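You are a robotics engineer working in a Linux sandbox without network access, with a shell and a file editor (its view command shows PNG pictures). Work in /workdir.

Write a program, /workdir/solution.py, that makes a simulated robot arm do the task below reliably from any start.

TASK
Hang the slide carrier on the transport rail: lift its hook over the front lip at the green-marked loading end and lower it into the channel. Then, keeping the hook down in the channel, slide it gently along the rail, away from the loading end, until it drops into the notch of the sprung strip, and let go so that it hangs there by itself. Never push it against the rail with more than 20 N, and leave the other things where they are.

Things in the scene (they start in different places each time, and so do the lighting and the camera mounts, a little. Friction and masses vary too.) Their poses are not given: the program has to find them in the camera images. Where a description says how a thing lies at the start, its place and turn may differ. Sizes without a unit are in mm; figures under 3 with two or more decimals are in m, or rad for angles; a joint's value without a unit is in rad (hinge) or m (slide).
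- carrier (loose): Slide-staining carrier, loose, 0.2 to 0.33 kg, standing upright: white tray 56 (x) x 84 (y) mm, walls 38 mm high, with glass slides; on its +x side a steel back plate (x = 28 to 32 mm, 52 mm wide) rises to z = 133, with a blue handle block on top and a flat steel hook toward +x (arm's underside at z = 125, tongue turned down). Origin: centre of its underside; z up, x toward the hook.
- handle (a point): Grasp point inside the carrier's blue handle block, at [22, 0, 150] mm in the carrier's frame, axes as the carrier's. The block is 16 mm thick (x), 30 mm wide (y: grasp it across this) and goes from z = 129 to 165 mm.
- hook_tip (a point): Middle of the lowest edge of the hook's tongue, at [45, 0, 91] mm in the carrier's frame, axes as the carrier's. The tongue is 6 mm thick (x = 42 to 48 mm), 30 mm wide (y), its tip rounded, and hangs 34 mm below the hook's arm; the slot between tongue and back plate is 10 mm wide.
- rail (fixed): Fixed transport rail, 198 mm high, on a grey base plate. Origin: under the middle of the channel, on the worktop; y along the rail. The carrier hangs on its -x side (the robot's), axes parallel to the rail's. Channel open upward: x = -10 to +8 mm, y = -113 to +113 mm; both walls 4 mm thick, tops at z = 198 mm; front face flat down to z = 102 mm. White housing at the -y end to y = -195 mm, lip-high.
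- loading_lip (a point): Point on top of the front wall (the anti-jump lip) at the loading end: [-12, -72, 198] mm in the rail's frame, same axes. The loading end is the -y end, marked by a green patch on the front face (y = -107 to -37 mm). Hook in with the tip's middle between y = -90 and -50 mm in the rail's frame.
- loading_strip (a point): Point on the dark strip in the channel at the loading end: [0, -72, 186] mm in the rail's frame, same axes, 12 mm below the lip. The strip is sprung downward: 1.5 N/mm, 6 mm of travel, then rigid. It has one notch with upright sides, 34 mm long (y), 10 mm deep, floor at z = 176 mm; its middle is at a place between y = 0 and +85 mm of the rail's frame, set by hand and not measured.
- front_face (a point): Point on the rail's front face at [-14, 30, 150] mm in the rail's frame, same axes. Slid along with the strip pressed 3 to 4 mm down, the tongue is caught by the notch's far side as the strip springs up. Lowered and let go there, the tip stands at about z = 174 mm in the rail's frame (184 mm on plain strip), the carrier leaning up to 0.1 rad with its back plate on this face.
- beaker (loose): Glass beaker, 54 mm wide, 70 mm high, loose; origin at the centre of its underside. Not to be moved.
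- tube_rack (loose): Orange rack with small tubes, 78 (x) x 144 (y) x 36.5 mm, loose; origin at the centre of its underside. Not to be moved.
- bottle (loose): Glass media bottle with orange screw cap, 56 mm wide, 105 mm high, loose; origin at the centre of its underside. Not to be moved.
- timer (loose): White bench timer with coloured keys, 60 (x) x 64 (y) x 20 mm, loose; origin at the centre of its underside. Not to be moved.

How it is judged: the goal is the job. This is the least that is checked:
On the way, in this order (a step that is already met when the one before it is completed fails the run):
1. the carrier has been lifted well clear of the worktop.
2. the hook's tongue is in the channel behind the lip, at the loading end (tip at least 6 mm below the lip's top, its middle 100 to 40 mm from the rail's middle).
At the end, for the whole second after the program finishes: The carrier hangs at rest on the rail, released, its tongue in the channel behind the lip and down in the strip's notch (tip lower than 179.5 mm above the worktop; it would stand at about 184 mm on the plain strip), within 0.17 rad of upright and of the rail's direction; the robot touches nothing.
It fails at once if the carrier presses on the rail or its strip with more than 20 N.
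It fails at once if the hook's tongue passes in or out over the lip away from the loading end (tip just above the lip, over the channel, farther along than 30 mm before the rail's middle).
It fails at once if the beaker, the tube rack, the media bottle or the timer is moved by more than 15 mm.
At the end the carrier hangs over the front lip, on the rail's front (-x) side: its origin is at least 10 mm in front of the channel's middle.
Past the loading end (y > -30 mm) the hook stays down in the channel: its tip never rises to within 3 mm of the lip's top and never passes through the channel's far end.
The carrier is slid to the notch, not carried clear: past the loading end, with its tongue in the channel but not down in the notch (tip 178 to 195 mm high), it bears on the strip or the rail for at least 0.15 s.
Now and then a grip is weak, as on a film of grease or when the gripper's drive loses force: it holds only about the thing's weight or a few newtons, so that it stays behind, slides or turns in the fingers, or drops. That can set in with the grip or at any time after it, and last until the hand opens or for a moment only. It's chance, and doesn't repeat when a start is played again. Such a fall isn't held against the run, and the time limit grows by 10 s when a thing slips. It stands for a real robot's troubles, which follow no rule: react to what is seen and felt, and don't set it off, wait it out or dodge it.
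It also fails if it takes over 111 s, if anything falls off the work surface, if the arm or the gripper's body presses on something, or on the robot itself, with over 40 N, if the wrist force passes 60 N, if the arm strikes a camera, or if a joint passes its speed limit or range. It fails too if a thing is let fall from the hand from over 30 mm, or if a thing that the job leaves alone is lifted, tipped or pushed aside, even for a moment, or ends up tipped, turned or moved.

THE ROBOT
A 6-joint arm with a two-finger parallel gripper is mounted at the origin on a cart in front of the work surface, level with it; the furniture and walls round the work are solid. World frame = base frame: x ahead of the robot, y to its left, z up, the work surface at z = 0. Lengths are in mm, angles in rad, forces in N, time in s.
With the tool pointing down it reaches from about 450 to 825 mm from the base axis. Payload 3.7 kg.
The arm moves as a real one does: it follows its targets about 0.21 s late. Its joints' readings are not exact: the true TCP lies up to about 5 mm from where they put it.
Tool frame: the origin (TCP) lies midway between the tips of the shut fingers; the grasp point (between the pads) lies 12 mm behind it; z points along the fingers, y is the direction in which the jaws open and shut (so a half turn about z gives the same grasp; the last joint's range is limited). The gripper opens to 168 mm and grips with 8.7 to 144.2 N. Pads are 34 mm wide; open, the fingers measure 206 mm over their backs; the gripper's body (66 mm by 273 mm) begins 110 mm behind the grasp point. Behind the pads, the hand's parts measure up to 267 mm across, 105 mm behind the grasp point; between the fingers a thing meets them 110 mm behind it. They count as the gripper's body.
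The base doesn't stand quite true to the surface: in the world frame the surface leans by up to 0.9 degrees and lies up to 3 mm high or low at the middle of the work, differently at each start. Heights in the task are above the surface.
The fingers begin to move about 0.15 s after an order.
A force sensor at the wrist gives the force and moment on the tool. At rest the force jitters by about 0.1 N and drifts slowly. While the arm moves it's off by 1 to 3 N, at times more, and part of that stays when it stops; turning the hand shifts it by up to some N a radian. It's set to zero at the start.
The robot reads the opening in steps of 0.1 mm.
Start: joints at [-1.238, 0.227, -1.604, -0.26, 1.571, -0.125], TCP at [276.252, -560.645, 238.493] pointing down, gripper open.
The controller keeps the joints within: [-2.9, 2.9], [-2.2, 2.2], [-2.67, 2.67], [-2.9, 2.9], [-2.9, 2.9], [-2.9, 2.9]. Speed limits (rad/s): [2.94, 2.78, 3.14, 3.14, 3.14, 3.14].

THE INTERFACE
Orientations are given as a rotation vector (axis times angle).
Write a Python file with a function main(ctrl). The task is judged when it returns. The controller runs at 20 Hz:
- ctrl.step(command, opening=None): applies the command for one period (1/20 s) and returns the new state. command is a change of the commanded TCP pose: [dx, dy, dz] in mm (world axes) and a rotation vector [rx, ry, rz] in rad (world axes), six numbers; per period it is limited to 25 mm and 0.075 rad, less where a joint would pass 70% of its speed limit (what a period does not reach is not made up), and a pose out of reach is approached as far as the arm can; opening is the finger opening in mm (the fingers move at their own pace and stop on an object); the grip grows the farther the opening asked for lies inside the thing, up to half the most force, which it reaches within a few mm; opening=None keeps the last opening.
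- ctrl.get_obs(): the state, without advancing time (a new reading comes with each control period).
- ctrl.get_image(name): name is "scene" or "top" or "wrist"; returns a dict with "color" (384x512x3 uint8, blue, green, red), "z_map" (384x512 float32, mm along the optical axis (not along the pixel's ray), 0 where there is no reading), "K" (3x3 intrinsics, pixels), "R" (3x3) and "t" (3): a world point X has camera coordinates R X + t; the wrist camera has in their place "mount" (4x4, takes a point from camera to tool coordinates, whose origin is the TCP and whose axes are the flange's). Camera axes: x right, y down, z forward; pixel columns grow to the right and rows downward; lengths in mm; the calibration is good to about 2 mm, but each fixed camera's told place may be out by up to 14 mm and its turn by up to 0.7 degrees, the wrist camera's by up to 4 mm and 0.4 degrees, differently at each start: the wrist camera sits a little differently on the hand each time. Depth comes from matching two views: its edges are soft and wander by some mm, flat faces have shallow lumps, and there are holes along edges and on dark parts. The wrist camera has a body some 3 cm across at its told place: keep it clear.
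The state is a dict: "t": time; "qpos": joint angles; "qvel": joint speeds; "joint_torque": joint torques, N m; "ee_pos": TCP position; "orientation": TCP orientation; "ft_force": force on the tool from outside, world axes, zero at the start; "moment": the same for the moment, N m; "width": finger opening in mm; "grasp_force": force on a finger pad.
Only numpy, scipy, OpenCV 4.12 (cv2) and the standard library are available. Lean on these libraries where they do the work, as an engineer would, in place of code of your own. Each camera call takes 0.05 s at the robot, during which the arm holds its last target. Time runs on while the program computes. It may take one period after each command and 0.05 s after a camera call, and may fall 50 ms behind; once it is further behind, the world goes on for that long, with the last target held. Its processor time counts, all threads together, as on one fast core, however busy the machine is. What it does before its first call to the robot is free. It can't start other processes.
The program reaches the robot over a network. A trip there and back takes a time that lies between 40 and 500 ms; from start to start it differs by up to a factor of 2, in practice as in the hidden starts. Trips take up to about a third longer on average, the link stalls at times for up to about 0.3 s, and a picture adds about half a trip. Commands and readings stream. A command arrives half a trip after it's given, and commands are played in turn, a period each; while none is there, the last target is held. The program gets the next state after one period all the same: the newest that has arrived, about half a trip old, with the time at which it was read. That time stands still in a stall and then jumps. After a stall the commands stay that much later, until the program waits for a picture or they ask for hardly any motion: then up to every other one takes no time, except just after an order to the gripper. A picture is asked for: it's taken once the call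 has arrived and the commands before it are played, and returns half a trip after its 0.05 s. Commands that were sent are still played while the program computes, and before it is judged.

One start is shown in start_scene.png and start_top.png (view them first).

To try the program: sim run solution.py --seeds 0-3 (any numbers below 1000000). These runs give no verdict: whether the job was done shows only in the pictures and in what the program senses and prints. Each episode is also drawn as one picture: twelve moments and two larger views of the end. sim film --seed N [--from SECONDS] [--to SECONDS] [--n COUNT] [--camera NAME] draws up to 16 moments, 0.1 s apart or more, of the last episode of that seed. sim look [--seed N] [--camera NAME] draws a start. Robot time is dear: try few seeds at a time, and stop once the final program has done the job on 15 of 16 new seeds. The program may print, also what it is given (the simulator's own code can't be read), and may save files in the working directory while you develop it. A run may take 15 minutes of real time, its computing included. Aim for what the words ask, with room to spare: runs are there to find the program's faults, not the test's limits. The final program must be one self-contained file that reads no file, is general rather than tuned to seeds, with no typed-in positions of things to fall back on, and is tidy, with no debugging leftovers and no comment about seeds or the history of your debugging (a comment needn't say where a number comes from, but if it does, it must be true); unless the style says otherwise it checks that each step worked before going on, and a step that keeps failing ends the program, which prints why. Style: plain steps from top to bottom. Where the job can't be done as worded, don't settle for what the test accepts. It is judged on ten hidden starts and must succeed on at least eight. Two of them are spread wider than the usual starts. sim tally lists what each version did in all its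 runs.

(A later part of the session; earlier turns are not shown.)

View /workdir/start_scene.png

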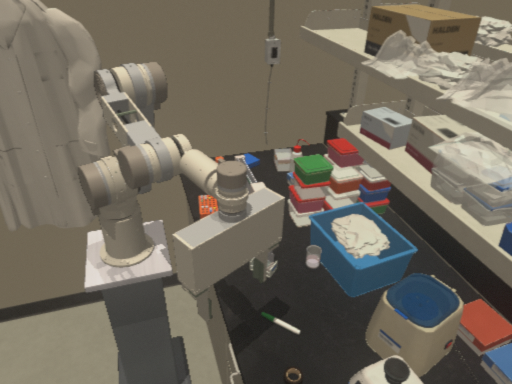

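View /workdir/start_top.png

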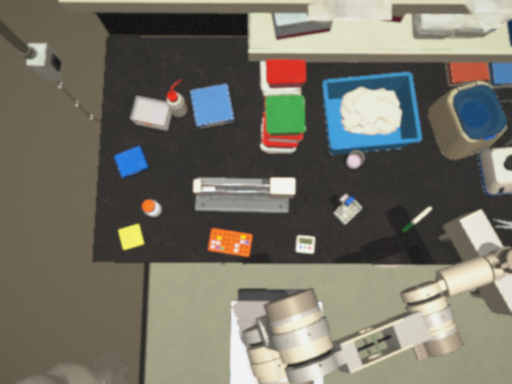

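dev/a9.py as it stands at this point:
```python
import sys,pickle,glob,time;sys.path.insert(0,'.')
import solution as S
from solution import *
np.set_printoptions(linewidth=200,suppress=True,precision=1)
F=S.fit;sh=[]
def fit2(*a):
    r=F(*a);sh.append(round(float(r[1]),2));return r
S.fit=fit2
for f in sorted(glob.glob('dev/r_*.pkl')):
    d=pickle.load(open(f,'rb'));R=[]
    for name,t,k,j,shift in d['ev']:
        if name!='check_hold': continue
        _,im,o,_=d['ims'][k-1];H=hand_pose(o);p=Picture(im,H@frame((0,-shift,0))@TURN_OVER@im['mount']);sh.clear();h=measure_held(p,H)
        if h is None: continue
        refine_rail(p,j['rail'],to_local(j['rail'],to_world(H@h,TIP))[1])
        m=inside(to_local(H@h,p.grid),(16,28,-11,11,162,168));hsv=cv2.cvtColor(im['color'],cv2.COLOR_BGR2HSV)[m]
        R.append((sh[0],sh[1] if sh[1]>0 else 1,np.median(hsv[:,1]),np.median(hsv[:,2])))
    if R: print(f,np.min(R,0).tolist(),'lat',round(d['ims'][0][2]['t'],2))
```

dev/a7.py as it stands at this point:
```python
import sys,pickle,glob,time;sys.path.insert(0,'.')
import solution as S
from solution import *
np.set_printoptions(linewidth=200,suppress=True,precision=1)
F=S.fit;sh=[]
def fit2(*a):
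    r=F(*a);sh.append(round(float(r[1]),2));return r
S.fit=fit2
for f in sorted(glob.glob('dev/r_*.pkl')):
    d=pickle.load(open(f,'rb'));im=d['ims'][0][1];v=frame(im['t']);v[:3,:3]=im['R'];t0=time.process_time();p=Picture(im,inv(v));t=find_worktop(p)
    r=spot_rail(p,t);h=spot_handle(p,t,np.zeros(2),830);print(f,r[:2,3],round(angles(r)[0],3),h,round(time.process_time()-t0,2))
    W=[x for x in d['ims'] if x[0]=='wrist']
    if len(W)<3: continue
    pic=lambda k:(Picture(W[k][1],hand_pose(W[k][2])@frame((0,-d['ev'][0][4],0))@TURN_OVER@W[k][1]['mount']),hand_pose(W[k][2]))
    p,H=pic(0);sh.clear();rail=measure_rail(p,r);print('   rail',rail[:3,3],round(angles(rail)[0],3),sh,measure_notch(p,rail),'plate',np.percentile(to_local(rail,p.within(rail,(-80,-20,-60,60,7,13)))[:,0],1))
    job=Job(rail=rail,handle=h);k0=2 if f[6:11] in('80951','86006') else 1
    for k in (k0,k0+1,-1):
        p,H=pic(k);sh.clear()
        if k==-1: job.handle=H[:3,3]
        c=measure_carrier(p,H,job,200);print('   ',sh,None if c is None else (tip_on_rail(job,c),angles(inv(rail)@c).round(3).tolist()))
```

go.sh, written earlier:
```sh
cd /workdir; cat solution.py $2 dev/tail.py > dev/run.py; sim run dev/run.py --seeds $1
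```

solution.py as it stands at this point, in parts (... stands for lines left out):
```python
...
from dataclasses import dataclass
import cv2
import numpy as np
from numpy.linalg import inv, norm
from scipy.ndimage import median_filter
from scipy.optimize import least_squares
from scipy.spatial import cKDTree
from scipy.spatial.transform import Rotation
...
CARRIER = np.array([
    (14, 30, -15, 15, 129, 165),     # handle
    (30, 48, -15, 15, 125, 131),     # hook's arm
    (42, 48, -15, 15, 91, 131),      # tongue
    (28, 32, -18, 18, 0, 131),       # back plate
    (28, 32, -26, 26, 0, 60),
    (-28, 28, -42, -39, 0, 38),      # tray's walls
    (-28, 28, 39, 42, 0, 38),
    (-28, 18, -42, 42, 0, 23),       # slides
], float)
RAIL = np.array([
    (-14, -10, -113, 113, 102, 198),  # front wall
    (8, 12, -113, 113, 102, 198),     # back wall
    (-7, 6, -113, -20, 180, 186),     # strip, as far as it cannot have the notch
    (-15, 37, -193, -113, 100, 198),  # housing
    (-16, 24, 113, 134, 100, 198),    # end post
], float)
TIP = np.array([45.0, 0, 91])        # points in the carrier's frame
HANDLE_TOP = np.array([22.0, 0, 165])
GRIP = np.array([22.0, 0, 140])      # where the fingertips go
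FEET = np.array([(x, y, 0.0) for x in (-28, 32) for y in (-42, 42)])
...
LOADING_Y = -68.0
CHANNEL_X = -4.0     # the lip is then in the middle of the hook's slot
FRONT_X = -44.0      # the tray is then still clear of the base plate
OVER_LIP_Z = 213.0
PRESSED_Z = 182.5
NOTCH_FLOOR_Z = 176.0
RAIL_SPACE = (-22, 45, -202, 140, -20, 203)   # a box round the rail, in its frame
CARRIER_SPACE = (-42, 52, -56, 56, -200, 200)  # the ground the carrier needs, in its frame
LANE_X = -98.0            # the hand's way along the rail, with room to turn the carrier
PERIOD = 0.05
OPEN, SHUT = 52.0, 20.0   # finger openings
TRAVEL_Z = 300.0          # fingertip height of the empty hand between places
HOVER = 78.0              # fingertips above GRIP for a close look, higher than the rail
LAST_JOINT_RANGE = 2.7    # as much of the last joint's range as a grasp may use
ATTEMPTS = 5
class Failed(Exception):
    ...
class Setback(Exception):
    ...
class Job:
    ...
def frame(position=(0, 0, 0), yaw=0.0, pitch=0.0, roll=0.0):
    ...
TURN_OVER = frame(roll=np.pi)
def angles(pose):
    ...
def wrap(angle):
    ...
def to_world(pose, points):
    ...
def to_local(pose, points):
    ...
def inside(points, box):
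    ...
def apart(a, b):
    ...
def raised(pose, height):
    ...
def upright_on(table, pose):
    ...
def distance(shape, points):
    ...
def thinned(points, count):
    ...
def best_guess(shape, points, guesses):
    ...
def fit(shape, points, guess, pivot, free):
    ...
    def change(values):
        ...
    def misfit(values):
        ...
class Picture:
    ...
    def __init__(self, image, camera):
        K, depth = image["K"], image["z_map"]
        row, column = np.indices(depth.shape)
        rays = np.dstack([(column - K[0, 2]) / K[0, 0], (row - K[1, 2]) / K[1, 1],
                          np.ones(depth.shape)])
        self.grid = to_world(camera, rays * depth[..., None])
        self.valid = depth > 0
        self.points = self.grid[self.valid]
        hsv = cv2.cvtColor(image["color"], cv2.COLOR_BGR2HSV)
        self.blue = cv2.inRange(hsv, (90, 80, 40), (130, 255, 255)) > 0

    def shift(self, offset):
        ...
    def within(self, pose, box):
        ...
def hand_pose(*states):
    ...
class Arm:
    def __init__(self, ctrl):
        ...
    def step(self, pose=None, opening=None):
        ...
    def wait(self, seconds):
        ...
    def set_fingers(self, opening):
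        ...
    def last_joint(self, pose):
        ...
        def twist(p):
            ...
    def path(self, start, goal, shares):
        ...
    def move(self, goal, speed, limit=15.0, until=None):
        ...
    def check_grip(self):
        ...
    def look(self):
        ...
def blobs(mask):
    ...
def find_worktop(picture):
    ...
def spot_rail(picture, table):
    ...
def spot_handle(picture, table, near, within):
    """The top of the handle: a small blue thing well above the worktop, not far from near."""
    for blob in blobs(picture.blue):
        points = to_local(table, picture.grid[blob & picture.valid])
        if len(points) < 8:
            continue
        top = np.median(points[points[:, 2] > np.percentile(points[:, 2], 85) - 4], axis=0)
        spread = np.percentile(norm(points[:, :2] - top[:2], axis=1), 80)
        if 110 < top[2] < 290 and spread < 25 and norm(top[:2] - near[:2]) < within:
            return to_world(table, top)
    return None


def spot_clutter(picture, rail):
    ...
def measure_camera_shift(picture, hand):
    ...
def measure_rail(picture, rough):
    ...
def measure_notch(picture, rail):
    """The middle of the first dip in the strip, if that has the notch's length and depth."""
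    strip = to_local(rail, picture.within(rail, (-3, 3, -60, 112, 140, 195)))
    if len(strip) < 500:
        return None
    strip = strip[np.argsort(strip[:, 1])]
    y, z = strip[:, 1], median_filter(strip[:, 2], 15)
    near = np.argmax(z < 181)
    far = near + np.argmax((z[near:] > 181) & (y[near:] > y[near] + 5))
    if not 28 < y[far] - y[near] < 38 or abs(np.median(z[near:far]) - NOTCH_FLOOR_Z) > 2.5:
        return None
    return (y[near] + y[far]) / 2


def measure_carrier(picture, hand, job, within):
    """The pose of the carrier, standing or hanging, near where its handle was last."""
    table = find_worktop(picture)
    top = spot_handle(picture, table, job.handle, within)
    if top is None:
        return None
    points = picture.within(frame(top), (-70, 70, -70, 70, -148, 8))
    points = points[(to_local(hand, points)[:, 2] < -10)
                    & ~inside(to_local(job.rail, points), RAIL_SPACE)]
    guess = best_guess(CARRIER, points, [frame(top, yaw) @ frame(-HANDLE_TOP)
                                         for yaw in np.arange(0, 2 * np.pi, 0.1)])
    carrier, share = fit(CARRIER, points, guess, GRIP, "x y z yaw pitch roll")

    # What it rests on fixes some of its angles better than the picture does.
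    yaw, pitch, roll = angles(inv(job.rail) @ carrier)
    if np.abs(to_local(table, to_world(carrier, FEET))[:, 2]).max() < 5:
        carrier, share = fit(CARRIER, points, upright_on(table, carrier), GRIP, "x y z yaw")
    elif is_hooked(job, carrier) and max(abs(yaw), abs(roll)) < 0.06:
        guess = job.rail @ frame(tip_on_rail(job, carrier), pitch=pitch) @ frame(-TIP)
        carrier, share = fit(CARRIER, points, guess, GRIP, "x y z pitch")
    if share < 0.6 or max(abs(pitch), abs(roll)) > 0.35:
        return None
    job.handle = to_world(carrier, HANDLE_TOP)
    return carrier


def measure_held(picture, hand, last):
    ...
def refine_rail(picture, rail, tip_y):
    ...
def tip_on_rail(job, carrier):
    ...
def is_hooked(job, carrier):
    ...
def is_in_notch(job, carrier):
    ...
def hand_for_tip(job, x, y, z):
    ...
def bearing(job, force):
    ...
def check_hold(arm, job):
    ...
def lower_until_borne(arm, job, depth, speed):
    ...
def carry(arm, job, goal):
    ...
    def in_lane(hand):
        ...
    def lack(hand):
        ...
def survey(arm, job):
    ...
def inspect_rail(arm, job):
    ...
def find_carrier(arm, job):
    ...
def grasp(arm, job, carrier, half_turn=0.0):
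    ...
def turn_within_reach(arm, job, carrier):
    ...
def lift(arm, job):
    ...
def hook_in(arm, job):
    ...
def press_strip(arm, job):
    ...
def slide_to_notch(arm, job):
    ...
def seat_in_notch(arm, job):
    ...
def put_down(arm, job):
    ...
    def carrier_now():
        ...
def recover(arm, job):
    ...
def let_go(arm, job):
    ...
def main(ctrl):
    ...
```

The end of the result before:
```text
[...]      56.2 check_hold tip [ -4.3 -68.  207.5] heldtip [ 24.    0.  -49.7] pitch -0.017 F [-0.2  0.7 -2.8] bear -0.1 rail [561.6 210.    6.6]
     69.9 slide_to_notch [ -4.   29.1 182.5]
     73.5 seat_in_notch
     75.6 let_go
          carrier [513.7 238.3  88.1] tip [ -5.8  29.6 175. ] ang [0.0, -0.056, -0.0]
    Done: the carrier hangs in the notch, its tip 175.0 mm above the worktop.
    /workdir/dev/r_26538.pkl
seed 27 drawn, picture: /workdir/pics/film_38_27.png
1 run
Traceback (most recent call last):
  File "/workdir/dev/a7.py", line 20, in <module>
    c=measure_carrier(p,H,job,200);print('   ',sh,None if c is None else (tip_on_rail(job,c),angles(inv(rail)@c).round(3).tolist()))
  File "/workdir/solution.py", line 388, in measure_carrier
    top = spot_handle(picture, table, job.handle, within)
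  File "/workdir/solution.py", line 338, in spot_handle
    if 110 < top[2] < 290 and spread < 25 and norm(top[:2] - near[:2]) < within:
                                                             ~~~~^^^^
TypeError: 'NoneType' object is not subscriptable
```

```bash
cd /workdir; cat > dev/a10.py <<'E'
import sys,pickle,glob,time;sys.path.insert(0,'.')
from solution import *
np.set_printoptions(linewidth=200,suppress=True,precision=0)
for f in sorted(glob.glob('dev/r_*.pkl')):
    d=pickle.load(open(f,'rb'));im=d['ims'][0][1];v=frame(im['t']);v[:3,:3]=im['R'];p=Picture(im,inv(v));t=find_worktop(p);hsv=cv2.cvtColor(im['color'],cv2.COLOR_BGR2HSV)
    H=d['ev'][0][3]['handle'];r='';zs=[]
    for S in (70,80,90,100,110,120,130,140):
        p.blue=cv2.inRange(hsv,(90,S,40),(130,255,255))>0;h=spot_handle(p,t,np.zeros(2),830)
        r+='-' if h is None else ('o' if norm((h-H)[:2])<15 else 'X')
        if h is not None: zs.append(h[2]-t[2,3])
    w={S:0 for S in (70,80,90,100,110,120)}
    for n,im,o,_ in d['ims'][2:]:
        Hd=hand_pose(o);q=Picture(im,Hd@TURN_OVER@im['mount']);hs=cv2.cvtColor(im['color'],cv2.COLOR_BGR2HSV)
        if o['width']<45: continue
        tb=find_worktop(q);res={}
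        for S in w:
            q.blue=cv2.inRange(hs,(90,S,40),(130,255,255))>0;res[S]=spot_handle(q,tb,Hd[:3,3],100)
        ok=[x for x in res.values() if x is not None]
        if ok:
            for S in w: w[S]+= res[S] is None or norm(res[S]-np.median(ok,0))>3
    print(f,r,np.array(zs),list(map(int,w.values())))
    if '63702' in f: cv2.imwrite('m.png',cv2.resize(d['ims'][0][1]['color'][170:240,370:440],None,fx=8,fy=8,interpolation=0))
E
OMP_NUM_THREADS=1 python3 dev/a10.py
```

```text
dev/r_26538.pkl oooooooo [163. 163. 163. 163. 163. 163. 163. 163.] [0, 0, 0, 0, 0, 0]
dev/r_34211.pkl oooooooo [154. 154. 154. 154. 154. 154. 154. 154.] [0, 0, 0, 0, 0, 0]
dev/r_39029.pkl oooooooo [154. 154. 154. 154. 155. 155. 155. 156.] [0, 0, 0, 0, 0, 0]
dev/r_42134.pkl oooooooo [169. 169. 169. 169. 169. 169. 171. 171.] [0, 0, 0, 0, 0, 0]
dev/r_49207.pkl oooooooo [166. 166. 166. 166. 166. 166. 166. 166.] [0, 0, 0, 0, 0, 0]
dev/r_56106.pkl oooooooo [155. 155. 155. 155. 155. 156. 156. 156.] [0, 0, 0, 0, 0, 0]
dev/r_58566.pkl oooooooo [158. 158. 158. 159. 159. 159. 159. 159.] [0, 0, 0, 0, 0, 0]
dev/r_60140.pkl oooooooo [160. 160. 160. 160. 160. 160. 161. 161.] [0, 0, 0, 0, 0, 0]
dev/r_63702.pkl ---ooooo [157. 157. 157. 157. 157.] [0, 0, 0, 0, 0, 0]
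dev/r_64043.pkl oooooooo [166. 166. 166. 166. 166. 166. 166. 166.] [0, 0, 0, 0, 0, 0]
dev/r_66797.pkl ---ooooo [152. 153. 153. 153. 153.] [0, 0, 0, 0, 0, 0]
dev/r_69495.pkl oooooooo [145. 145. 146. 145. 145. 145. 145. 145.] [0, 0, 0, 0, 0, 0]
dev/r_76061.pkl oooooooo [160. 161. 161. 161. 161. 161. 161. 161.] [0, 0, 0, 0, 0, 0]
dev/r_80076.pkl oooooooo [148. 148. 148. 148. 148. 148. 148. 148.] [0, 0, 0, 0, 0, 0]
dev/r_80951.pkl oooooooo [152. 152. 152. 152. 152. 152. 152. 152.] [0, 0, 0, 0, 0, 0]
dev/r_82657.pkl oooooooo [159. 159. 159. 160. 160. 160. 160. 162.] [0, 0, 0, 0, 0, 2]
dev/r_84405.pkl oooooooo [158. 158. 158. 158. 158. 158. 158. 158.] [0, 0, 0, 0, 0, 1]
dev/r_86006.pkl oooooooo [151. 151. 151. 151. 152. 152. 152. 152.] [0, 0, 0, 0, 0, 0]
dev/r_86844.pkl oooooooo [155. 155. 155. 155. 155. 154. 155. 150.] [0, 0, 0, 0, 0, 1]
dev/r_88021.pkl oooooooo [159. 159. 159. 159. 159. 159. 159. 159.] [0, 0, 0, 0, 0, 0]
dev/r_89460.pkl oooooooo [158. 158. 158. 158. 158. 158. 157. 157.] [0, 0, 0, 0, 0, 0]
dev/r_90482.pkl oooooooo [164. 164. 164. 164. 164. 164. 163. 163.] [0, 0, 0, 0, 0, 1]
dev/r_94815.pkl oooooooo [154. 154. 155. 155. 155. 155. 156. 158.] [0, 0, 0, 0, 0, 0]
dev/r_95037.pkl oooooooo [169. 169. 169. 169. 169. 169. 169. 169.] [0, 0, 0, 0, 0, 0]
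```

```bash
cd /workdir; sed -e 's/p.blue=cv2.inRange(hsv,(90,S,40),(130,255,255))>0/p.blue=(cv2.inRange(hsv,(90,85,0),(130,255,255))>0)\&(np.ptp(im["color"],axis=2)>S)/' -e 's/for S in (70,80,90,100,110,120,130,140)/for S in (15,20,25,30,35,40,50,60)/' -e 's/q.blue=cv2.inRange(hs,(90,S,40),(130,255,255))>0/q.blue=(cv2.inRange(hs,(90,85,0),(130,255,255))>0)\&(np.ptp(im["color"],axis=2)>S)/' -e 's/(70,80,90,100,110,120)}/(15,20,25,30,35,40,50)}/' dev/a10.py > dev/a11.py; OMP_NUM_THREADS=1 python3 dev/a11.py | sed 's/\[.*\] \[/[/'
```

```text
dev/r_26538.pkl oooooooo [0, 0, 0, 0, 0, 0, 0]
dev/r_34211.pkl oooooooo [0, 0, 0, 0, 0, 0, 0]
dev/r_39029.pkl oooooooo [0, 0, 0, 0, 0, 0, 0]
dev/r_42134.pkl oooooooo [0, 0, 0, 0, 0, 0, 0]
dev/r_49207.pkl oooooooo [0, 0, 0, 0, 0, 0, 0]
dev/r_56106.pkl oooooooo [0, 0, 0, 0, 0, 0, 0]
dev/r_58566.pkl oooooooo [0, 0, 0, 0, 0, 0, 0]
dev/r_60140.pkl oooooooo [0, 0, 0, 0, 0, 0, 0]
dev/r_63702.pkl ---ooooo [0, 0, 0, 0, 0, 0, 0]
dev/r_64043.pkl oooooooo [0, 0, 0, 0, 0, 0, 0]
dev/r_66797.pkl ----oooo [0, 0, 0, 0, 0, 0, 0]
dev/r_69495.pkl oooooooo [0, 0, 0, 0, 0, 0, 0]
dev/r_76061.pkl oooooooo [0, 0, 0, 0, 0, 0, 0]
dev/r_80076.pkl oooooooo [0, 0, 0, 0, 0, 0, 0]
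dev/r_80951.pkl oooooooo [0, 0, 0, 0, 0, 0, 0]
dev/r_82657.pkl oooooooo [0, 0, 0, 0, 0, 0, 0]
dev/r_84405.pkl oooooooo [0, 0, 0, 0, 0, 0, 0]
dev/r_86006.pkl oooooooo [0, 0, 0, 0, 0, 0, 0]
dev/r_86844.pkl oooooooo [0, 0, 0, 0, 0, 0, 0]
dev/r_88021.pkl oooooooo [0, 0, 0, 0, 0, 0, 0]
dev/r_89460.pkl oooooooo [0, 0, 0, 0, 0, 0, 0]
dev/r_90482.pkl oooooooo [0, 0, 0, 0, 0, 0, 0]
dev/r_94815.pkl oooooooo [0, 0, 0, 0, 0, 0, 0]
dev/r_95037.pkl oooooooo [0, 0, 0, 0, 0, 0, 0]
```

```bash
cd /workdir; python3 - <<'E'
s=open('solution.py').read()
def rep(a,b,n=1):
    global s
    assert s.count(a)==n,(a,s.count(a)); s=s.replace(a,b)
rep("""        self.blue = cv2.inRange(hsv, (90, 80, 40), (130, 255, 255)) > 0
""","""        colourful = np.ptp(image["color"], axis=2) > 32
        self.blue = colourful & (cv2.inRange(hsv, (90, 85, 0), (130, 255, 255)) > 0)
""")
rep("""        spread = np.percentile(norm(points[:, :2] - top[:2], axis=1), 80)
""","""        upper = points[points[:, 2] > top[2] - 50]
        spread = np.percentile(norm(upper[:, :2] - top[:2], axis=1), 90)
""")
open('solution.py','w').write(s)
E
OMP_NUM_THREADS=1 python3 dev/a11.py | sed 's/\[.*\] \[/[/' | sort -k2 | awk '{$1="";print}' | uniq -c;  OMP_NUM_THREADS=1 python3 dev/a9.py | awk '{print $2,$3}' | sort | head -2; python3 -m pyflakes solution.py 2>&1 | head; awk 'length>100' solution.py
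```

View /workdir/m.png

```text
     24  oooooooo [0, 0, 0, 0, 0, 0, 0]
Traceback (most recent call last):
  File "/workdir/dev/a9.py", line 13, in <module>
    _,im,o,_=d['ims'][k-1];H=hand_pose(o);p=Picture(im,H@frame((0,-shift,0))@TURN_OVER@im['mount']);sh.clear();h=measure_held(p,H)
                                                                                                                 ~~~~~~~~~~~~^^^^^
TypeError: measure_held() missing 1 required positional argument: 'last'
```

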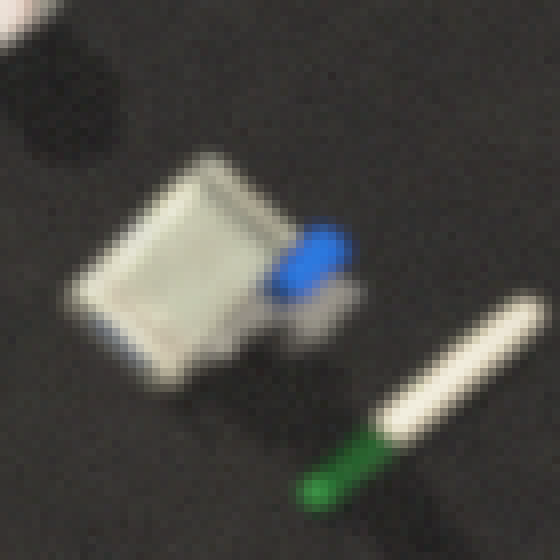

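```bash
cd /workdir; sim run solution.py --seeds 100-107
```

```text
seed 100: ran (57.23 s, 0.76 s of it while the program computed)
  peaks (forces smoothed over 0.04 s; joint_speed as a share of its limit): {'wrist_N': 4.67, 'joint_speed': 0.45}
  printed:
    Done: the carrier hangs in the notch, its tip 174.8 mm above the worktop.
seed 101: ran (51.21 s, 0.73 s of it while the program computed)
  peaks (forces smoothed over 0.04 s; joint_speed as a share of its limit): {'wrist_N': 3.98, 'joint_speed': 0.45}
  printed:
    Done: the carrier hangs in the notch, its tip 174.3 mm above the worktop.
seed 102: ran (71.6 s, 1.23 s of it while the program computed)
  peaks (forces smoothed over 0.04 s; joint_speed as a share of its limit): {'wrist_N': 8.66, 'joint_speed': 0.44}
  printed:
    At 21 s the grip lost its force; taking a fresh grip.
    Done: the carrier hangs in the notch, its tip 174.8 mm above the worktop.
seed 103: ran (53.5 s, 0.72 s of it while the program computed)
  peaks (forces smoothed over 0.04 s; joint_speed as a share of its limit): {'wrist_N': 4.41, 'joint_speed': 0.44}
  printed:
    Done: the carrier hangs in the notch, its tip 175.3 mm above the worktop.
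seed 104: ran (19.49 s, 0.86 s of it while the program computed)
  peaks (forces smoothed over 0.04 s; joint_speed as a share of its limit): {'wrist_N': 1.02, 'joint_speed': 0.24}
  printed:
    Stopped: the carrier is not to be seen standing or hanging; it may have fallen over.
seed 105: ran (50.36 s, 0.76 s of it while the program computed)
  peaks (forces smoothed over 0.04 s; joint_speed as a share of its limit): {'wrist_N': 3.64, 'joint_speed': 0.25}
  printed:
    Done: the carrier hangs in the notch, its tip 175.1 mm above the worktop.
seed 106: ran (55.84 s, 0.84 s of it while the program computed)
  peaks (forces smoothed over 0.04 s; joint_speed as a share of its limit): {'wrist_N': 3.32, 'joint_speed': 0.44}
  printed:
    Done: the carrier hangs in the notch, its tip 175.5 mm above the worktop.
seed 107: ran (50.75 s, 0.87 s of it while the program computed)
  peaks (forces smoothed over 0.04 s; joint_speed as a share of its limit): {'wrist_N': 4.08, 'joint_speed': 0.33}
  printed:
    Done: the carrier hangs in the notch, its tip 174.8 mm above the worktop.
seed 100 drawn, picture: /workdir/pics/film_46_100.png
seed 101 drawn, picture: /workdir/pics/film_46_101.png
seed 102 drawn, picture: /workdir/pics/film_46_102.png
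seed 103 drawn, picture: /workdir/pics/film_46_103.png
seed 104 drawn, picture: /workdir/pics/film_46_104.png
seed 105 drawn, picture: /workdir/pics/film_46_105.png
seed 106 drawn, picture: /workdir/pics/film_46_106.png
seed 107 drawn, picture: /workdir/pics/film_46_107.png
8 run
```

```bash
cd /workdir; bash dev/go.sh 104 | tee out.txt; f=$(grep -o 'dev/r_.*pkl' out.txt); python3 - $f <<'E'
import sys,pickle;sys.path.insert(0,'.');sys.path.insert(0,'dev')
import solution as S
from solution import *
np.set_printoptions(linewidth=200,suppress=True,precision=2)
d=pickle.load(open(sys.argv[1],'rb'));j=d['ev'][0][3];print(j['handle'])
F=S.fit
def fit2(*a):
    r=F(*a);print('fit',r[1],angles(r[0]),r[0][:3,3]);return r
S.fit=fit2
im=d['ims'][0][1];v=frame(im['t']);v[:3,:3]=im['R'];p=Picture(im,inv(v));t=find_worktop(p);g=to_local(t,p.grid)
for bl in blobs(p.blue):
    q=g[bl&p.valid];print(bl.sum(),len(q),np.percentile(q[:,2],[10,50,85,100]) if len(q) else '',np.median(q,0))
for n,im,o,_ in d['ims'][2:5]:
    H=hand_pose(o);p=Picture(im,H@TURN_OVER@im['mount']);print(spot_handle(p,find_worktop(p),j['handle'],200));measure_carrier(p,H,Job(rail=j['rail'],handle=j['handle']),200)
cv2.imwrite('m.png',np.hstack([x[1]['color'] for x in (d['ims'][0],d['ims'][2],d['ims'][3])]))
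E
```

View /workdir/m.png

```text
seed 104: ran (19.53 s, 0.91 s of it while the program computed)
  peaks (forces smoothed over 0.04 s; joint_speed as a share of its limit): {'wrist_N': 1.02, 'joint_speed': 0.24}
  printed:
      6.6 inspect_rail rail [602.2 210.6   3.3] yaw -0.109 notch 32.36046952267313 shift 1.2
          carrier None
          carrier None
          carrier None
    Stopped: the carrier is not to be seen standing or hanging; it may have fallen over.
    /workdir/dev/r_86401.pkl
seed 104 drawn, picture: /workdir/pics/film_47_104.png
1 run
[ 575.99 -214.42  144.1 ]
4599 4006 [  5.75  92.84 136.58 155.36] [ 793.78 -333.62   92.84]
1420 1404 [39.29 50.6  56.58 73.63] [831.58 248.31  50.6 ]
802 797 [12.7  27.66 34.35 47.02] [619.46 536.74  27.66]
63 63 [ 3.29 11.01 20.86 28.78] [ 582.61 -737.83   11.01]
63 46 [118.5  144.79 156.8  163.48] [ 573.88 -213.62  144.79]
[ 591.53 -221.44  165.3 ]
fit 0.6047070124879923 [-0.54 -0.02 -0.  ] [ 572.91 -210.8    -0.16]
fit 0.5869356388088377 [-0.55  0.    0.  ] [ 570.51 -209.38    0.34]
[ 590.6  -221.54  166.08]
fit 0.5622166246851386 [-0.5  -0.04  0.  ] [ 576.48 -211.97   -0.16]
fit 0.5536523929471032 [-0.51  0.    0.  ] [ 572.07 -209.5     0.85]
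[ 592.22 -221.05  165.09]
fit 0.5621890547263682 [-0.53 -0.    0.01] [ 572.03 -208.48    0.12]
fit 0.5671641791044776 [-0.54  0.    0.  ] [ 571.22 -208.77    0.26]
```

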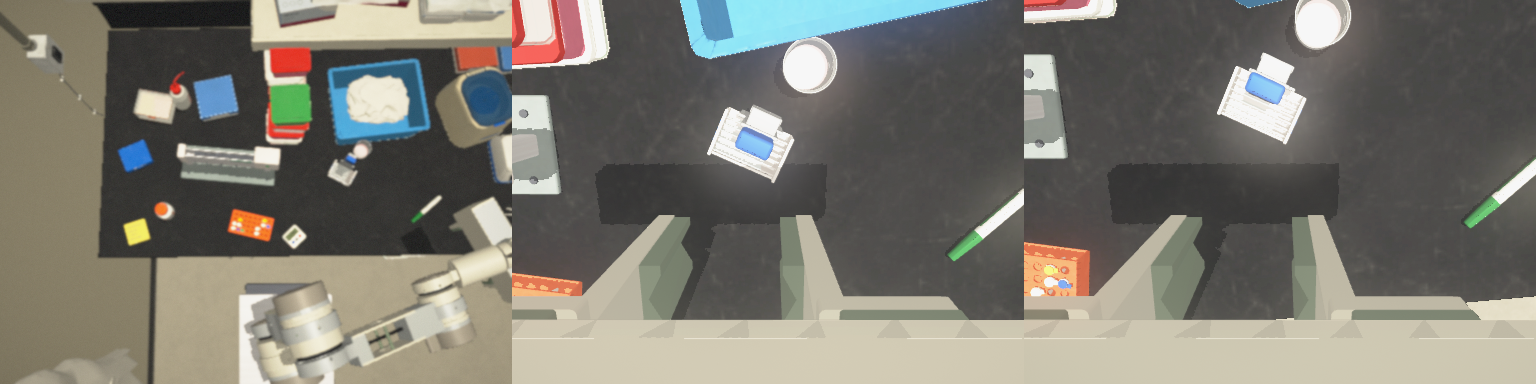

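```bash
cd /workdir; python3 - <<'E'
s=open('solution.py').read()
a=s.index('    carrier, share = fit(CARRIER, points, guess, GRIP, "x y z yaw pitch roll")');b=s.index('        return None\n    job.handle')
s=s[:a]+'''    free = "x y z yaw pitch roll"
    carrier, _ = fit(CARRIER, points, guess, GRIP, free)

    # Fit again without its neighbours, and with the angles that its support fixes.
    points = points[inside(to_local(carrier, points), CARRIER_SPACE)]
    yaw, pitch, roll = angles(inv(job.rail) @ carrier)
    if np.abs(to_local(table, to_world(carrier, FEET))[:, 2]).max() < 5:
        carrier, free = upright_on(table, carrier), "x y z yaw"
    elif is_hooked(job, carrier) and max(abs(yaw), abs(roll)) < 0.06:
        carrier = job.rail @ frame(tip_on_rail(job, carrier), pitch=pitch) @ frame(-TIP)
        free = "x y z pitch"
    carrier, share = fit(CARRIER, points, carrier, GRIP, free)
    if share < 0.55 or max(abs(pitch), abs(roll)) > 0.35:
'''+s[b:]
open('solution.py','w').write(s)
E
OMP_NUM_THREADS=1 python3 dev/a7.py | grep '^    \[' | cut -c1-18 | sort -k2 | uniq -c | head -12; sim run solution.py --seeds 104
```

```text
      1     [0.74, 0.74] (
      1     [0.73, 0.75] (
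      3     [0.75, 0.75] (
      1     [0.56, 0.76] (
      2     [0.75, 0.76] (
      3     [0.76, 0.77] (
      1     [0.77, 0.77] (
      2     [0.78, 0.77] (
      2     [0.8, 0.77] (a
      1     [0.62, 0.78] (
      2     [0.77, 0.78] (
      1     [0.78, 0.78] (
seed 104: ran (54.57 s, 0.98 s of it while the program computed)
  peaks (forces smoothed over 0.04 s; joint_speed as a share of its limit): {'wrist_N': 4.64, 'joint_speed': 0.24}
  printed:
    Done: the carrier hangs in the notch, its tip 174.7 mm above the worktop.
seed 104 drawn, picture: /workdir/pics/film_48_104.png
1 run
```

```bash
cd /workdir; sim run solution.py --seeds 200-207 | grep -v -e drawn -e printed
```

```text
seed 200: ran (50.9 s, 1.0 s of it while the program computed)
  peaks (forces smoothed over 0.04 s; joint_speed as a share of its limit): {'wrist_N': 3.93, 'joint_speed': 0.45}
    Done: the carrier hangs in the notch, its tip 175.2 mm above the worktop.
seed 201: ran (47.75 s, 0.95 s of it while the program computed)
  peaks (forces smoothed over 0.04 s; joint_speed as a share of its limit): {'wrist_N': 4.09, 'joint_speed': 0.39}
    Done: the carrier hangs in the notch, its tip 175.0 mm above the worktop.
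seed 202: ran (67.17 s, 1.26 s of it while the program computed)
  peaks (forces smoothed over 0.04 s; joint_speed as a share of its limit): {'wrist_N': 9.51, 'joint_speed': 0.45}
    Done: the carrier hangs in the notch, its tip 175.0 mm above the worktop.
seed 203: ran (56.13 s, 0.73 s of it while the program computed)
  peaks (forces smoothed over 0.04 s; joint_speed as a share of its limit): {'wrist_N': 4.33, 'joint_speed': 0.42}
    Done: the carrier hangs in the notch, its tip 175.1 mm above the worktop.
seed 204: ran (50.2 s, 0.71 s of it while the program computed)
  peaks (forces smoothed over 0.04 s; joint_speed as a share of its limit): {'wrist_N': 3.94, 'joint_speed': 0.3}
    Done: the carrier hangs in the notch, its tip 174.9 mm above the worktop.
seed 205: ran (57.53 s, 1.27 s of it while the program computed)
  peaks (forces smoothed over 0.04 s; joint_speed as a share of its limit): {'wrist_N': 4.58, 'joint_speed': 0.26}
    At 16 s the grip lost its force; taking a fresh grip.
    Done: the carrier hangs in the notch, its tip 175.2 mm above the worktop.
seed 206: ran (52.33 s, 1.27 s of it while the program computed)
  peaks (forces smoothed over 0.04 s; joint_speed as a share of its limit): {'wrist_N': 4.61, 'joint_speed': 0.44}
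    Done: the carrier hangs in the notch, its tip 174.9 mm above the worktop.
seed 207: ran (47.43 s, 0.97 s of it while the program computed)
  peaks (forces smoothed over 0.04 s; joint_speed as a share of its limit): {'wrist_N': 4.18, 'joint_speed': 0.25}
    Done: the carrier hangs in the notch, its tip 174.8 mm above the worktop.
8 run
```

```bash
cd /workdir; sim run solution.py --seeds 208-215 | grep -v -e drawn -e printed; python3 - <<'E'
import cv2,glob,numpy as np,os
c=[]
for s in range(200,216):
    f=max(glob.glob(f'pics/film_*_{s}.png'),key=os.path.getmtime);im=cv2.imread(f);w=im[675:,:600];c.append(cv2.resize(w[:330],(480,264)))
cv2.imwrite('m.png',np.vstack([np.hstack(c[i:i+4]) for i in range(0,16,4)]))
E
```

View /workdir/m.png

```text
seed 208: ran (54.0 s, 1.04 s of it while the program computed)
  peaks (forces smoothed over 0.04 s; joint_speed as a share of its limit): {'wrist_N': 4.16, 'joint_speed': 0.46}
    Done: the carrier hangs in the notch, its tip 174.7 mm above the worktop.
seed 209: ran (48.94 s, 1.07 s of it while the program computed)
  peaks (forces smoothed over 0.04 s; joint_speed as a share of its limit): {'wrist_N': 3.92, 'joint_speed': 0.27}
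    Done: the carrier hangs in the notch, its tip 174.8 mm above the worktop.
seed 210: ran (48.0 s, 0.95 s of it while the program computed)
  peaks (forces smoothed over 0.04 s; joint_speed as a share of its limit): {'wrist_N': 3.98, 'joint_speed': 0.47}
    Done: the carrier hangs in the notch, its tip 175.0 mm above the worktop.
seed 211: ran (51.35 s, 1.38 s of it while the program computed)
  peaks (forces smoothed over 0.04 s; joint_speed as a share of its limit): {'wrist_N': 4.22, 'joint_speed': 0.23}
    Done: the carrier hangs in the notch, its tip 175.2 mm above the worktop.
seed 212: ran (46.83 s, 0.97 s of it while the program computed)
  peaks (forces smoothed over 0.04 s; joint_speed as a share of its limit): {'wrist_N': 4.32, 'joint_speed': 0.35}
    Done: the carrier hangs in the notch, its tip 175.4 mm above the worktop.
seed 213: ran (52.23 s, 0.92 s of it while the program computed)
  peaks (forces smoothed over 0.04 s; joint_speed as a share of its limit): {'wrist_N': 4.4, 'joint_speed': 0.26}
    Done: the carrier hangs in the notch, its tip 175.0 mm above the worktop.
seed 214: ran (53.2 s, 1.57 s of it while the program computed)
  peaks (forces smoothed over 0.04 s; joint_speed as a share of its limit): {'wrist_N': 4.21, 'joint_speed': 0.32}
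    Done: the carrier hangs in the notch, its tip 175.5 mm above the worktop.
seed 215: ran (62.86 s, 1.79 s of it while the program computed)
  peaks (forces smoothed over 0.04 s; joint_speed as a share of its limit): {'wrist_N': 7.28, 'joint_speed': 0.44}
    Done: the carrier hangs in the notch, its tip 175.2 mm above the worktop.
8 run
```

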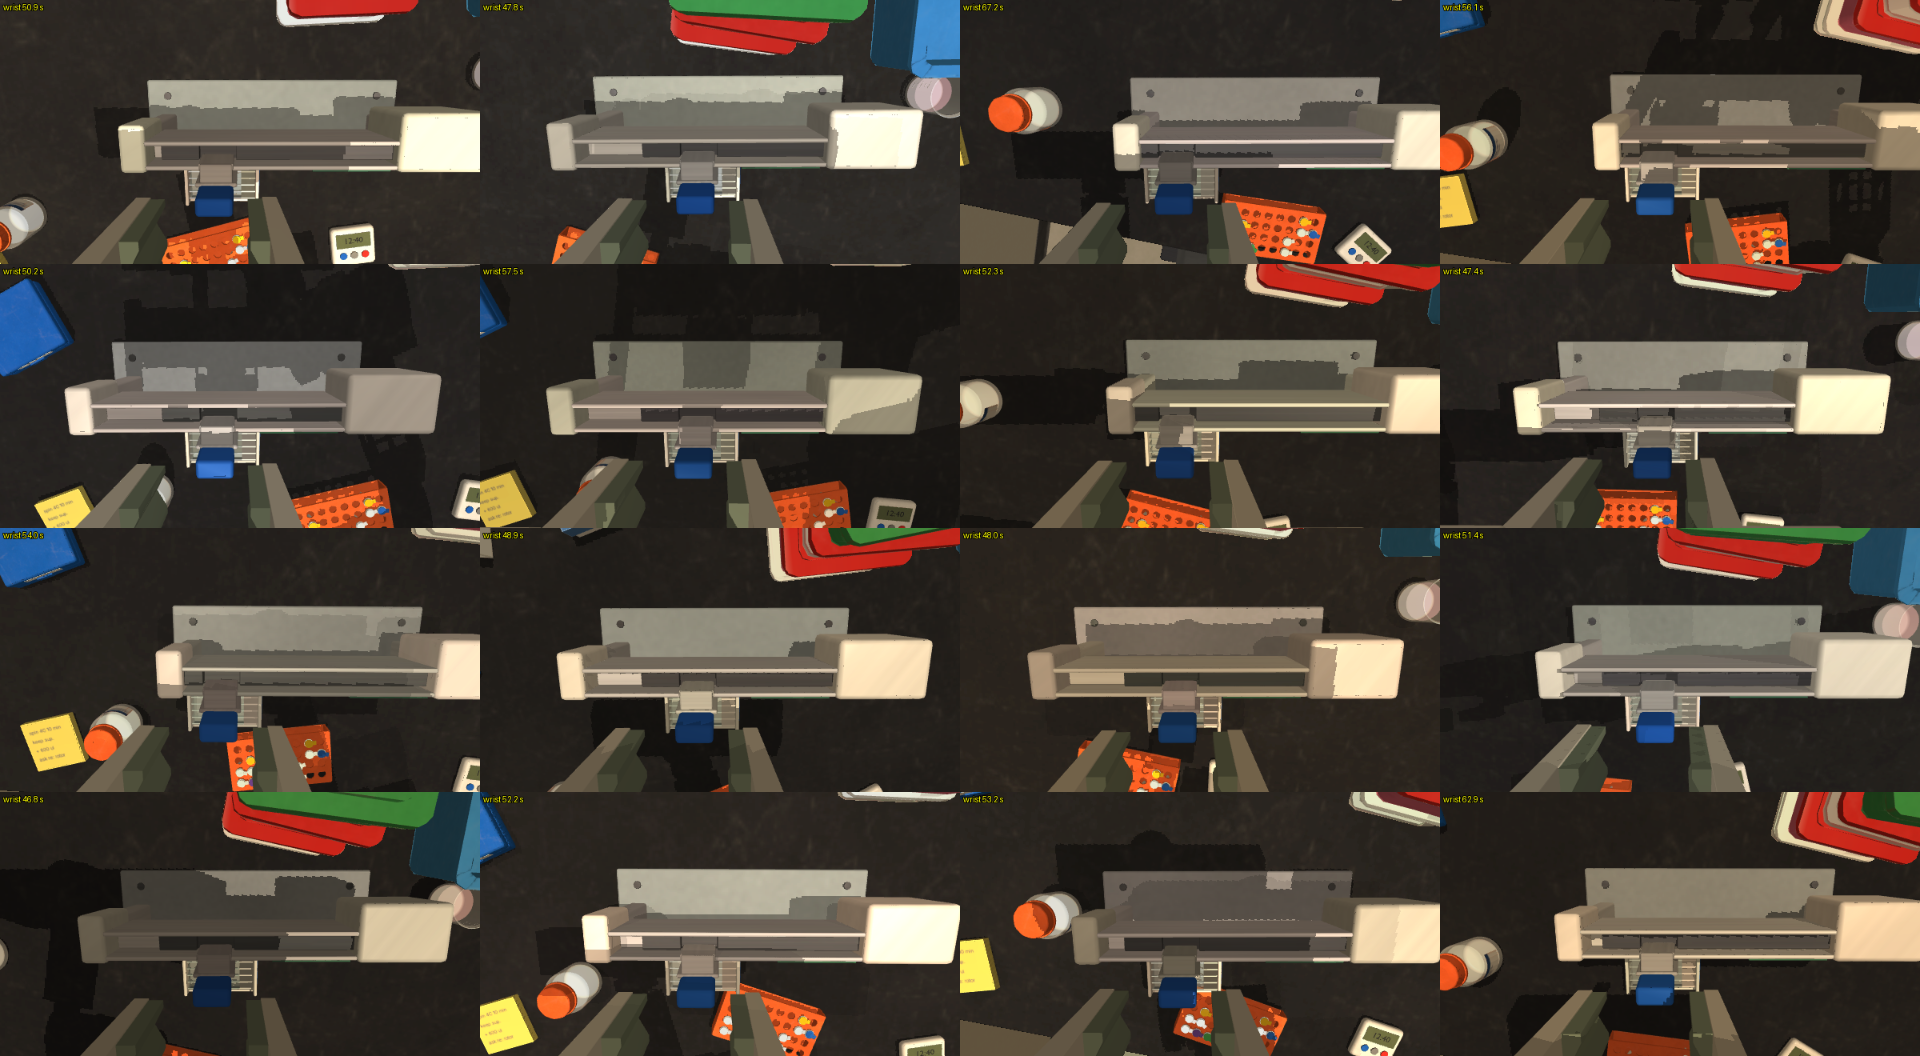

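```bash
cd /workdir; for s in $(seq 200 215); do sim film --seed $s --camera top --n 2; done > out.txt; python3 - <<'E'
import cv2,numpy as np
c=[]
for l in open('out.txt'):
    im=cv2.imread(l.split()[-1]);h=im.shape[0];w=h*4//3
    a,b=[cv2.cvtColor(im[:,i*w:(i+1)*w],cv2.COLOR_BGR2GRAY) for i in (0,1)]
    o=np.dstack([b,b,a])[int(h*.28):int(h*.72),int(w*.22):int(w*.85)];c.append(cv2.resize(o,(480,252),interpolation=cv2.INTER_CUBIC))
print(im.shape);cv2.imwrite('m.png',np.vstack([np.hstack(c[i:i+4]) for i in range(0,16,4)]))
E
sim tally | tail -8; grep -n -i -e seed -e debug -e pickle -e 'open(' solution.py; wc -l solution.py
```

View /workdir/m.png

```text
(450, 1200, 3)
version 17, dev/run.py: 1 runs, on seeds 5; peak wrist force 4 N, highest fall 0 mm, largest shift of a thing to be left alone 0 mm
version 18, dev/run.py: 1 runs, on seeds 25; peak wrist force 4 N, highest fall 0 mm, largest shift of a thing to be left alone 0 mm
version 19, dev/run.py: 1 runs, on seeds 21; peak wrist force 4 N, highest fall 0 mm, largest shift of a thing to be left alone 0 mm
version 20, dev/run.py: 1 runs, on seeds 12; peak wrist force 9 N, highest fall 0 mm, largest shift of a thing to be left alone 0 mm
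version 21, dev/run.py: 1 runs, on seeds 27; peak wrist force 9 N, highest fall 0 mm, largest shift of a thing to be left alone 0 mm
version 22, solution.py: 8 runs, on seeds 100-107; peak wrist force 9 N, highest fall 0 mm, largest shift of a thing to be left alone 0 mm
version 23, dev/run.py: 1 runs, on seeds 104; peak wrist force 1 N, highest fall 0 mm, largest shift of a thing to be left alone 0 mm
version 24, solution.py as it stands: 17 runs, on seeds 104,200-215; peak wrist force 10 N, highest fall 0 mm, largest shift of a thing to be left alone 0 mm
751 solution.py
```

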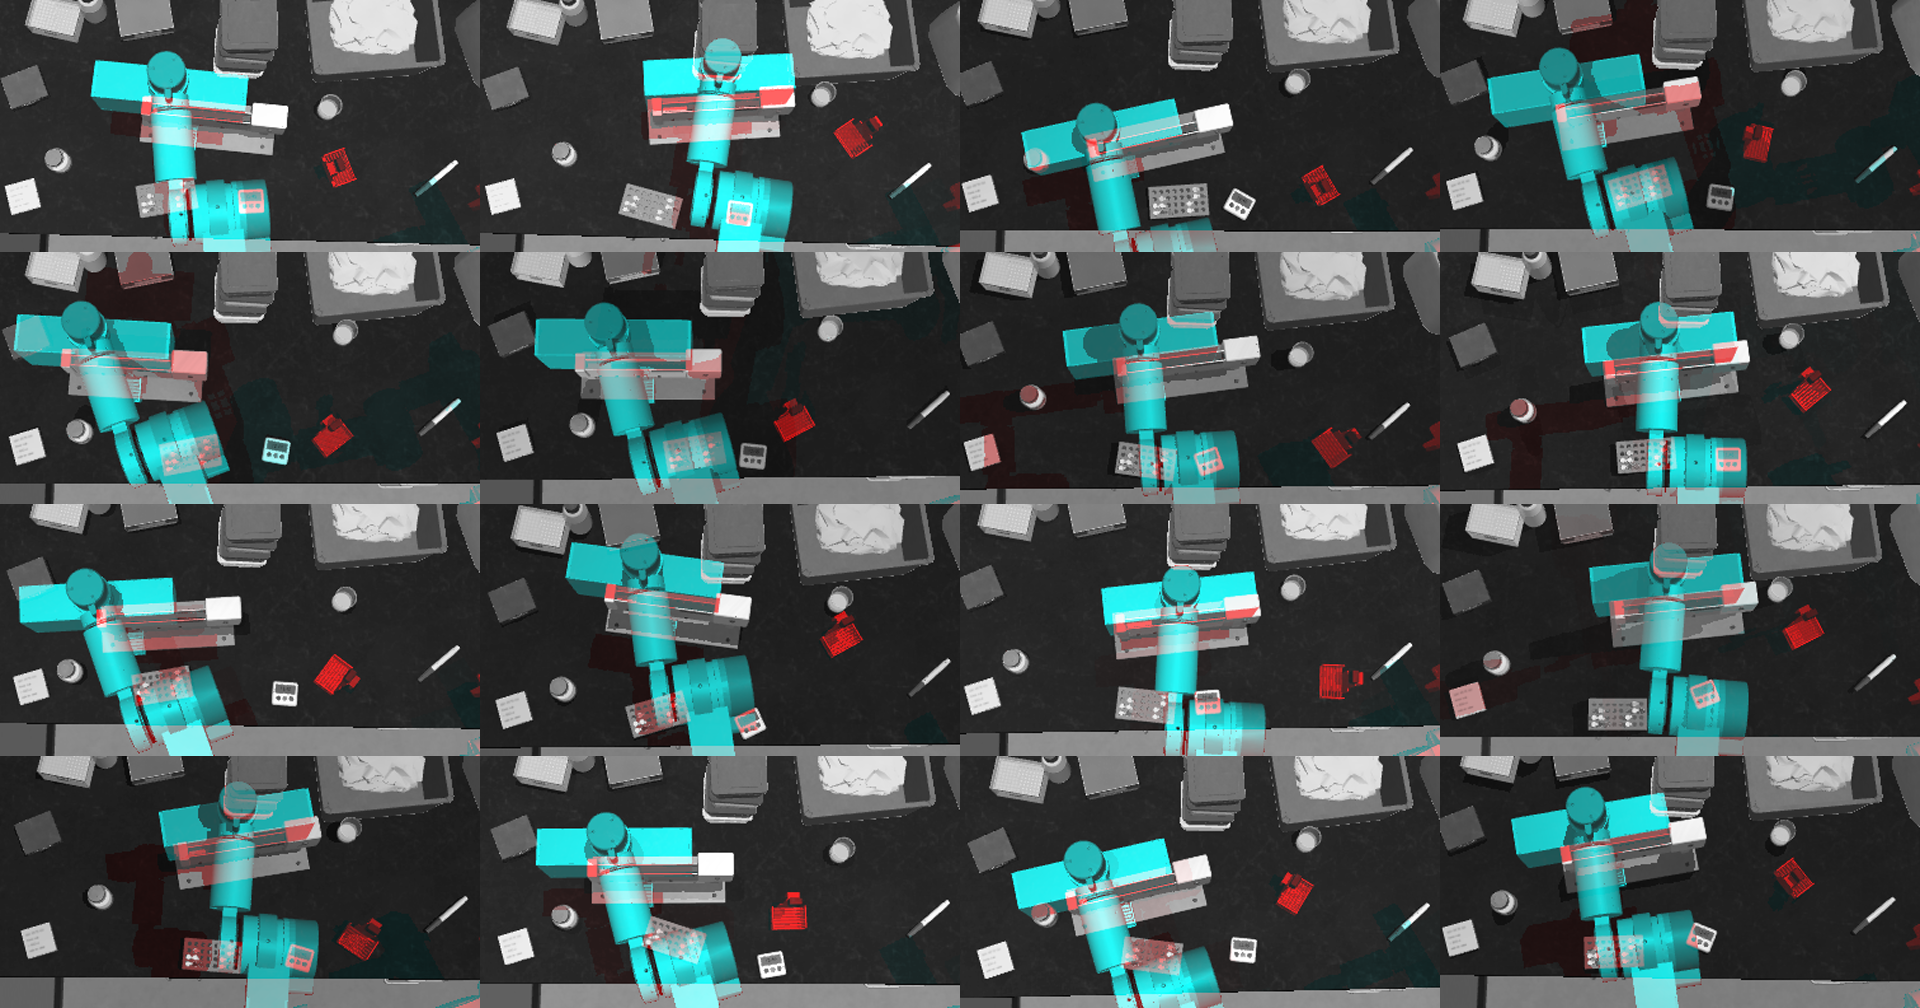

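```bash
cd /workdir; sim tally | cut -c1-220; rm -f m*.png a.png b.png out.txt looks.txt; ls
```

```text
versions 1-12: 29 runs
version 13, dev/run.py: 1 runs, on seeds 18; peak wrist force 3 N, highest fall 12 mm, largest shift of a thing to be left alone 0 mm
version 14, dev/run.py: 1 runs, on seeds 19; peak wrist force 8 N, highest fall 0 mm, largest shift of a thing to be left alone 0 mm
version 15, dev/run.py: 1 runs, on seeds 20; peak wrist force 4 N, highest fall 98 mm, largest shift of a thing to be left alone 0 mm
version 16, dev/run.py: 1 runs, on seeds 21; peak wrist force 3 N, highest fall 0 mm, largest shift of a thing to be left alone 0 mm
version 17, dev/run.py: 1 runs, on seeds 5; peak wrist force 4 N, highest fall 0 mm, largest shift of a thing to be left alone 0 mm
version 18, dev/run.py: 1 runs, on seeds 25; peak wrist force 4 N, highest fall 0 mm, largest shift of a thing to be left alone 0 mm
version 19, dev/run.py: 1 runs, on seeds 21; peak wrist force 4 N, highest fall 0 mm, largest shift of a thing to be left alone 0 mm
version 20, dev/run.py: 1 runs, on seeds 12; peak wrist force 9 N, highest fall 0 mm, largest shift of a thing to be left alone 0 mm
version 21, dev/run.py: 1 runs, on seeds 27; peak wrist force 9 N, highest fall 0 mm, largest shift of a thing to be left alone 0 mm
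version 22, solution.py: 8 runs, on seeds 100-107; peak wrist force 9 N, highest fall 0 mm, largest shift of a thing to be left alone 0 mm
version 23, dev/run.py: 1 runs, on seeds 104; peak wrist force 1 N, highest fall 0 mm, largest shift of a thing to be left alone 0 mm
version 24, solution.py as it stands: 17 runs, on seeds 104,200-215; peak wrist force 10 N, highest fall 0 mm, largest shift of a thing to be left alone 0 mm
dev
pics
solution.py
start_scene.png
start_top.png
```

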